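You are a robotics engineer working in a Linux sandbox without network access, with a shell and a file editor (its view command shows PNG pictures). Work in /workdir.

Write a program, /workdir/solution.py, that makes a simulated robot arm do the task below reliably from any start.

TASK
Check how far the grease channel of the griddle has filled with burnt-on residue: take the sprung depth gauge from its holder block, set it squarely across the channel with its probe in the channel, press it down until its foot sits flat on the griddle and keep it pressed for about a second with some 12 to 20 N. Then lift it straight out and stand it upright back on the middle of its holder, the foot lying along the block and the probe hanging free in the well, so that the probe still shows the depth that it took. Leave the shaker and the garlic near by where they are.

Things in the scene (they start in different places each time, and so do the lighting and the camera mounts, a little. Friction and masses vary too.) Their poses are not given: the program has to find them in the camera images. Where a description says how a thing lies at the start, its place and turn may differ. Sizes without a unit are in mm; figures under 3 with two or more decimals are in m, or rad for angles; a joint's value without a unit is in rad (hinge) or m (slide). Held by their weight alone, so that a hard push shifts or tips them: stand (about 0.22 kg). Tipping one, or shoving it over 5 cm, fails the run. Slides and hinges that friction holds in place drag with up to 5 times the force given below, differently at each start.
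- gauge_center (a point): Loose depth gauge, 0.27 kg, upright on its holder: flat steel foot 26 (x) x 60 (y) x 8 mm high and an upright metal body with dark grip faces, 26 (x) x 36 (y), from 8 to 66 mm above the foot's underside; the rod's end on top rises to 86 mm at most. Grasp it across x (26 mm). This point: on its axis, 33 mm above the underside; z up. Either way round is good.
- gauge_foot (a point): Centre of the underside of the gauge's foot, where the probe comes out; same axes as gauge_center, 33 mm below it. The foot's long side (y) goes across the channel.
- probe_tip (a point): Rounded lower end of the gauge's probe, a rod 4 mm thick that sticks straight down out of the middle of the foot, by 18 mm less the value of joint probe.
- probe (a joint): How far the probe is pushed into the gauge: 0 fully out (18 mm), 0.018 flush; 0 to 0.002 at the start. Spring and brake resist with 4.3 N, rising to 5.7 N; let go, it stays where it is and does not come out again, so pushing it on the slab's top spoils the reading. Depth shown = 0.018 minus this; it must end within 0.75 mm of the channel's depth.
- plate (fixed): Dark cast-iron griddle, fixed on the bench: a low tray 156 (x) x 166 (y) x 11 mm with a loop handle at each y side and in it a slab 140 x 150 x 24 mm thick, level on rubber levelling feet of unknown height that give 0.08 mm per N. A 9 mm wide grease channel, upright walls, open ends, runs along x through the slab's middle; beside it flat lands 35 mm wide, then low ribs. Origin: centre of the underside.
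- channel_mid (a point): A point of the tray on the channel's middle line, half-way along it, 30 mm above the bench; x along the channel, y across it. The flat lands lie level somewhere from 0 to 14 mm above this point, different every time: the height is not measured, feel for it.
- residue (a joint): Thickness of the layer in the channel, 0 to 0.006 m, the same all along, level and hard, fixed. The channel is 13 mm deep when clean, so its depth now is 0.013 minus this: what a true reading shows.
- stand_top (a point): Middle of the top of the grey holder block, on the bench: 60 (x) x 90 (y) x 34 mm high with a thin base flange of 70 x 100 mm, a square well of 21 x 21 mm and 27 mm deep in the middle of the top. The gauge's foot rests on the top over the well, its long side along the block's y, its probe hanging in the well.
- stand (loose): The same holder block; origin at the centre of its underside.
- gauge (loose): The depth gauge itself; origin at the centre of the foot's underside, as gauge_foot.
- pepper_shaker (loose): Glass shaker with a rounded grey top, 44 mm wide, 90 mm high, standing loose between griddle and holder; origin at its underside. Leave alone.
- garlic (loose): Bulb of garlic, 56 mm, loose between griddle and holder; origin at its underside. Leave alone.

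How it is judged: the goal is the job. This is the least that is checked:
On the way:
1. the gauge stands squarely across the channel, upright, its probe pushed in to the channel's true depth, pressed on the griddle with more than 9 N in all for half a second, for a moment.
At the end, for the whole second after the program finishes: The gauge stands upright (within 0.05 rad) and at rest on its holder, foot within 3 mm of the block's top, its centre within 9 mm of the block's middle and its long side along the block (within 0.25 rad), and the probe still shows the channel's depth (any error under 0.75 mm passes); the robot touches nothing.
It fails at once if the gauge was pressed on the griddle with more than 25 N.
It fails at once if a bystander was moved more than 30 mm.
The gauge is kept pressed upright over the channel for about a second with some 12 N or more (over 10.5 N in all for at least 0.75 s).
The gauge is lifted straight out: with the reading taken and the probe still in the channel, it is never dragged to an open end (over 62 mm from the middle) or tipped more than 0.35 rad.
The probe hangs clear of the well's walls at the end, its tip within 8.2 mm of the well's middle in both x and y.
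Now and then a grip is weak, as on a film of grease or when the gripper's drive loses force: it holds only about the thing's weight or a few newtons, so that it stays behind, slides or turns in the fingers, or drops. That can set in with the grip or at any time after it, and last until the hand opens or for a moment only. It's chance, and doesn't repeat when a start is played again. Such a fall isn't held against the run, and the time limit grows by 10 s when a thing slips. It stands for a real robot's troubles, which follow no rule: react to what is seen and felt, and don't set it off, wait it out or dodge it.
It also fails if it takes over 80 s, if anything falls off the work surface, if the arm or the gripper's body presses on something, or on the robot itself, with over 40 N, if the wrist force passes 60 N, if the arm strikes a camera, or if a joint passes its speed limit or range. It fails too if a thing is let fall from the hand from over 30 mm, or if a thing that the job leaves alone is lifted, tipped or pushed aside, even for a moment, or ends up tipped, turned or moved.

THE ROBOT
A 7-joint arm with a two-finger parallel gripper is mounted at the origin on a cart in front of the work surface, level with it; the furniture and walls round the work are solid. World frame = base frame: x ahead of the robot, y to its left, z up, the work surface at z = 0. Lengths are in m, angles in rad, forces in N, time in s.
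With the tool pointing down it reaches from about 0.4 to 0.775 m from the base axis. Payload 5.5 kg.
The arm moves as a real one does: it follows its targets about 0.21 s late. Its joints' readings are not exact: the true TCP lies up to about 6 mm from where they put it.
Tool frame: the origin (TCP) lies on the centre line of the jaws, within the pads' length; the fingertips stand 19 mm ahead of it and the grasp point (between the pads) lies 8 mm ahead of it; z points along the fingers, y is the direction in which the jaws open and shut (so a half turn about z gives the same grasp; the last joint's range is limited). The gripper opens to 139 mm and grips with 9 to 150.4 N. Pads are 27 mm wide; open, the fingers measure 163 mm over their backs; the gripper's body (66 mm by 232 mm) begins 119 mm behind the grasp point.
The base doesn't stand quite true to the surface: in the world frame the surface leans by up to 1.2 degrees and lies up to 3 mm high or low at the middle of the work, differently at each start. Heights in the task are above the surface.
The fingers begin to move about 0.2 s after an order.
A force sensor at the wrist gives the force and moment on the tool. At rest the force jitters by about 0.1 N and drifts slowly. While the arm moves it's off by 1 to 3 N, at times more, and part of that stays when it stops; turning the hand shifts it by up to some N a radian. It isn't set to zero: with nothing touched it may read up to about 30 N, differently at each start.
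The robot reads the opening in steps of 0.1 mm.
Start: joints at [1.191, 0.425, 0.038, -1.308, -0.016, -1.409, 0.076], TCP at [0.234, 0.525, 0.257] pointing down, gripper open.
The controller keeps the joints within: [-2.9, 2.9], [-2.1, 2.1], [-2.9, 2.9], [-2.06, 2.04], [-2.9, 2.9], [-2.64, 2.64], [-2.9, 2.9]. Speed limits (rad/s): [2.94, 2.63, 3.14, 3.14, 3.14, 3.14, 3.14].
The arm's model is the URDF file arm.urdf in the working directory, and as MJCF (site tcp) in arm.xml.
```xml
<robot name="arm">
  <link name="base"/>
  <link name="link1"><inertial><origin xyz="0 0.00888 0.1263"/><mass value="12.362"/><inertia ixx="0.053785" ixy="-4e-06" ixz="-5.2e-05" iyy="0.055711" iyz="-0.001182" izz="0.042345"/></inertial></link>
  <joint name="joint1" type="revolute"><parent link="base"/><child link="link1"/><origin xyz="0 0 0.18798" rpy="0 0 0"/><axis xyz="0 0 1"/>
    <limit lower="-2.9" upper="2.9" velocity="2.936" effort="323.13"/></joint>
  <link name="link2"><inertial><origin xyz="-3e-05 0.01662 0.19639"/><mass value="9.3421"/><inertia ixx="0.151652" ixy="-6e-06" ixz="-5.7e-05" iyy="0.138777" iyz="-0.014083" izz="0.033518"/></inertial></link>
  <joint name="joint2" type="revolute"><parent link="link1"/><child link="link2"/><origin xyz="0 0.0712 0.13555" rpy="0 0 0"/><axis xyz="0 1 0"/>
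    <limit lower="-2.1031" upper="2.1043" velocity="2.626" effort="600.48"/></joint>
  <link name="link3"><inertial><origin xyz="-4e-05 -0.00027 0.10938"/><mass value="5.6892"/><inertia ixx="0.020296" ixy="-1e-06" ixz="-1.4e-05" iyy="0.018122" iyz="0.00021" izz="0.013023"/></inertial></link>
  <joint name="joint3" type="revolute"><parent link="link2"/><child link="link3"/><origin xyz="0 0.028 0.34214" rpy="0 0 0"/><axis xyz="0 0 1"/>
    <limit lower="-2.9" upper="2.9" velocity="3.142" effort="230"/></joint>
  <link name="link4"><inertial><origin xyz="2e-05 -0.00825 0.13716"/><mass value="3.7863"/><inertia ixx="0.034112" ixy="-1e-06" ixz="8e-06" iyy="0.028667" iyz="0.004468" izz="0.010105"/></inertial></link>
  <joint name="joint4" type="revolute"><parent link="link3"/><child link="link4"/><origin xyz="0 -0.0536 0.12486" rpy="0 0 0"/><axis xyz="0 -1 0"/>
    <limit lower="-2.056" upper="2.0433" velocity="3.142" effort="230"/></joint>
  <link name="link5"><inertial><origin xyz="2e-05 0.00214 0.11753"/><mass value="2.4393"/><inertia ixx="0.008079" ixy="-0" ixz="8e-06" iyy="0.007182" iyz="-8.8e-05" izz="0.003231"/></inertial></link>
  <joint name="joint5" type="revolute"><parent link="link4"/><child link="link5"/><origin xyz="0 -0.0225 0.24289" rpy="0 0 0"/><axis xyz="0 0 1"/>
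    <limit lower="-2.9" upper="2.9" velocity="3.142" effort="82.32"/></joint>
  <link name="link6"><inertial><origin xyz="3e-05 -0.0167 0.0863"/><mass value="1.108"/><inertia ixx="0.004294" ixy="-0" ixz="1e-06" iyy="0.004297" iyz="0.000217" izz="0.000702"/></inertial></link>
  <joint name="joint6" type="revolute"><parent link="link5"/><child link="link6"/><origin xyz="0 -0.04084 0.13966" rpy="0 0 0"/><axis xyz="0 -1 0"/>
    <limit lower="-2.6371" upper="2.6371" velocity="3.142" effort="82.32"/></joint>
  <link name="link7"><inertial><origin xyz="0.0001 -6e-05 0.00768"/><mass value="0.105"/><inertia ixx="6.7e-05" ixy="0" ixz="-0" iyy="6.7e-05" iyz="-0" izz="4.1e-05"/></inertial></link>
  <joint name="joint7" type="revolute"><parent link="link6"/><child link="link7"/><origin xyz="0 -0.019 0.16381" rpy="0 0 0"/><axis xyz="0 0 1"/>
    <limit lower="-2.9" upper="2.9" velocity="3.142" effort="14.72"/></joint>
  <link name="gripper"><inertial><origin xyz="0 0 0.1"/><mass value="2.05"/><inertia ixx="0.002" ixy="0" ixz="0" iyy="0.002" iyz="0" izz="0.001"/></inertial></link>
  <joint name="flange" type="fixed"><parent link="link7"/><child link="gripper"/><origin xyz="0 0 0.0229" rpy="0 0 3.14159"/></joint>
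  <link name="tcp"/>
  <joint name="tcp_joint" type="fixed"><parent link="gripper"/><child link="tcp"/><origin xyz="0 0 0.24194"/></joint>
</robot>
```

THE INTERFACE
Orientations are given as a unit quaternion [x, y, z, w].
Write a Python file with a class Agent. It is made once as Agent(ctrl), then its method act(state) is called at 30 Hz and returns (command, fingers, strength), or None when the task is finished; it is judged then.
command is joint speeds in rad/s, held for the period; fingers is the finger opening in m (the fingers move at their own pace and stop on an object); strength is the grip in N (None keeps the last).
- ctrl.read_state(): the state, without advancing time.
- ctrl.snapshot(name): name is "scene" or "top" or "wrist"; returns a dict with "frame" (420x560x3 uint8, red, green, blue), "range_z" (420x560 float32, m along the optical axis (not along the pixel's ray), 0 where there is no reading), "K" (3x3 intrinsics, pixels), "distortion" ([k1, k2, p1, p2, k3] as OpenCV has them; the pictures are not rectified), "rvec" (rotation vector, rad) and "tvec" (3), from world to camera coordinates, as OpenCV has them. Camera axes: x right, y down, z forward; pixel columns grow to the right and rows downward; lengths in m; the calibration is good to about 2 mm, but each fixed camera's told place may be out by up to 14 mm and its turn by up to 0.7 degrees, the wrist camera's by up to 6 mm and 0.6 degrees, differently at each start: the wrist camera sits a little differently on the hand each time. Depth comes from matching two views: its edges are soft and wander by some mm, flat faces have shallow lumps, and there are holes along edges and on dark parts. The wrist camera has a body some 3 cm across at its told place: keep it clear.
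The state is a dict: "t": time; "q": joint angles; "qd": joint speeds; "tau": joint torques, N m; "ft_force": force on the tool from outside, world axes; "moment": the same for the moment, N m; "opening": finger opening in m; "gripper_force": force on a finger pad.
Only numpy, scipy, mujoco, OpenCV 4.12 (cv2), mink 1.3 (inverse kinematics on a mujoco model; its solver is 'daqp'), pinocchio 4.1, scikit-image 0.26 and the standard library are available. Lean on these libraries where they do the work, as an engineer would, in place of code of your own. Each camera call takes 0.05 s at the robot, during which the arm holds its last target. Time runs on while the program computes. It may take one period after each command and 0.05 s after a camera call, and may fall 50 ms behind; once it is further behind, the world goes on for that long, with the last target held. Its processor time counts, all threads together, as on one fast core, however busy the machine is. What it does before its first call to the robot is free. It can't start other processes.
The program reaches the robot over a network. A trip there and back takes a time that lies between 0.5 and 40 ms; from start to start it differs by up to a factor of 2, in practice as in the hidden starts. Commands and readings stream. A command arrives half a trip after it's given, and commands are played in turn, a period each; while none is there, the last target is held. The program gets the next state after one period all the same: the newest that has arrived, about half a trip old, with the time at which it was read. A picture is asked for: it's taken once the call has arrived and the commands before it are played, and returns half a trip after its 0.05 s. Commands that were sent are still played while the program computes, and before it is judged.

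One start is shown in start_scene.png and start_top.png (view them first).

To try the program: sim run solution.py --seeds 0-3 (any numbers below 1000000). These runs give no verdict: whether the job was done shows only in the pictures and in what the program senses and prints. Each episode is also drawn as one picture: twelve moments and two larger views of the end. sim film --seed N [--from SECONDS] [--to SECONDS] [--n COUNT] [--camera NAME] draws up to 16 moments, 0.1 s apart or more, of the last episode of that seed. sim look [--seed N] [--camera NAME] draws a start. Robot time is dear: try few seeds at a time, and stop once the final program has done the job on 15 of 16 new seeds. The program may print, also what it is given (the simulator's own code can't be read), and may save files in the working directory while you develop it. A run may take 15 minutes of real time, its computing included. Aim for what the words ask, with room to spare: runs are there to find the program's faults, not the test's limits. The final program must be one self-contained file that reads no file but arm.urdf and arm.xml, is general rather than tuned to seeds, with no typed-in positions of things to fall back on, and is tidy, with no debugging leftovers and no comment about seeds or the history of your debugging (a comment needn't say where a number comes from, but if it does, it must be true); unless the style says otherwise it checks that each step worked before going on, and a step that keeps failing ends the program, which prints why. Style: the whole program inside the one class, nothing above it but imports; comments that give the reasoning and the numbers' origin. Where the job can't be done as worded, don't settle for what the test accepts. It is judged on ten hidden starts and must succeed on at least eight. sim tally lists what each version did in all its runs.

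View /workdir/start_scene.png

View /workdir/start_top.png

```bash
cd /workdir; ls -la; cat arm.xml; sim --help; sim run --help; sim look --help; sim film --help; nproc
```

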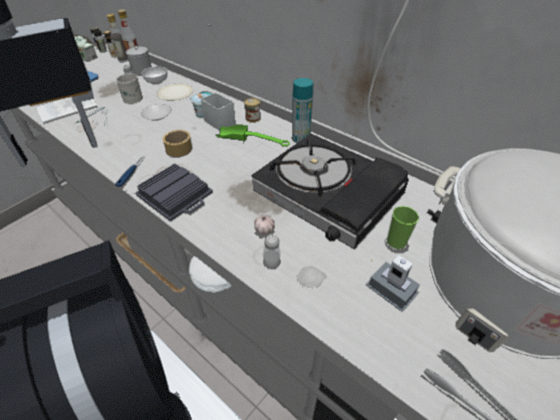

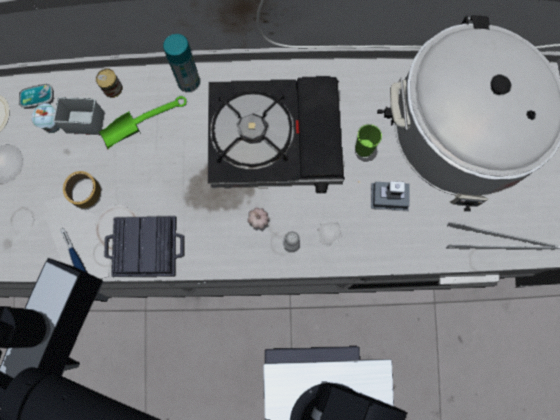

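```text
total 768
drwxr-xr-x  3 agent agent   4096 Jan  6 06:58 .
drwxr-xr-x 23 root  root    4096 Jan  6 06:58 ..
-rw-r--r--  1 agent agent   3478 Jan  1  1970 arm.urdf
-rw-r--r--  1 agent agent   2420 Jan  1  1970 arm.xml
drwxr-xr-x  2 agent agent   4096 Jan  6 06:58 pics
-rw-r--r--  1 agent agent 397154 Jan  1  1970 start_scene.png
-rw-r--r--  1 agent agent 365677 Jan  1  1970 start_top.png
<mujoco model="arm">
  <compiler angle="radian" eulerseq="XYZ"/>
  <worldbody>
    <body name="link1" pos="0 0 0.18798" euler="0 0 0">
      <joint name="joint1" axis="0 0 1" range="-2.9 2.9" armature="12.3"/>
      <inertial pos="0 0.00888 0.1263" mass="12.362" fullinertia="0.053785 0.055711 0.042345 -4e-06 -5.2e-05 -0.001182"/>
      <body name="link2" pos="0 0.0712 0.13555" euler="0 0 0">
        <joint name="joint2" axis="0 1 0" range="-2.1031 2.1043" armature="34"/>
        <inertial pos="-3e-05 0.01662 0.19639" mass="9.3421" fullinertia="0.151652 0.138777 0.033518 -6e-06 -5.7e-05 -0.014083"/>
        <body name="link3" pos="0 0.028 0.34214" euler="0 0 0">
          <joint name="joint3" axis="0 0 1" range="-2.9 2.9" armature="4.43"/>
          <inertial pos="-4e-05 -0.00027 0.10938" mass="5.6892" fullinertia="0.020296 0.018122 0.013023 -1e-06 -1.4e-05 0.00021"/>
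          <body name="link4" pos="0 -0.0536 0.12486" euler="0 0 0">
            <joint name="joint4" axis="0 -1 0" range="-2.056 2.0433" armature="3.27"/>
            <inertial pos="2e-05 -0.00825 0.13716" mass="3.7863" fullinertia="0.034112 0.028667 0.010105 -1e-06 8e-06 0.004468"/>
            <body name="link5" pos="0 -0.0225 0.24289" euler="0 0 0">
              <joint name="joint5" axis="0 0 1" range="-2.9 2.9" armature="0.524"/>
              <inertial pos="2e-05 0.00214 0.11753" mass="2.4393" fullinertia="0.008079 0.007182 0.003231 -0 8e-06 -8.8e-05"/>
              <body name="link6" pos="0 -0.04084 0.13966" euler="0 0 0">
                <joint name="joint6" axis="0 -1 0" range="-2.6371 2.6371" armature="0.489"/>
                <inertial pos="3e-05 -0.0167 0.0863" mass="1.108" fullinertia="0.004294 0.004297 0.000702 -0 1e-06 0.000217"/>
                <body name="link7" pos="0 -0.019 0.16381" euler="0 0 0">
                  <joint name="joint7" axis="0 0 1" range="-2.9 2.9" armature="0.0973"/>
                  <inertial pos="0.0001 -6e-05 0.00768" mass="0.105" fullinertia="6.7e-05 6.7e-05 4.1e-05 0 -0 -0"/>
                  <body name="gripper" pos="0 0 0.0229" euler="0 0 3.14159">
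                    <inertial pos="0 0 0.100" mass="2.05" diaginertia="0.002 0.002 0.001"/>
                    <site name="tcp" pos="0 0 0.24194"/>
                  </body>
                </body>
              </body>
            </body>
          </body>
        </body>
      </body>
    </body>
  </worldbody>
</mujoco>usage: sim [-h] {run,look,film,tally} ...

positional arguments:
  {run,look,film,tally}

options:
  -h, --help            show this help message and exit
usage: sim run [-h] [--seeds SEEDS] [--film] program

positional arguments:
  program

options:
  -h, --help     show this help message and exit
  --seeds SEEDS
  --film
usage: sim look [-h] [--seed SEED] [--camera CAMERA]

options:
  -h, --help       show this help message and exit
  --seed SEED
  --camera CAMERA
usage: sim film [-h] [--seed SEED] [--from START] [--to STOP] [--n N]
                [--camera CAMERA]

options:
  -h, --help       show this help message and exit
  --seed SEED
  --from START
  --to STOP
  --n N
  --camera CAMERA
4
```

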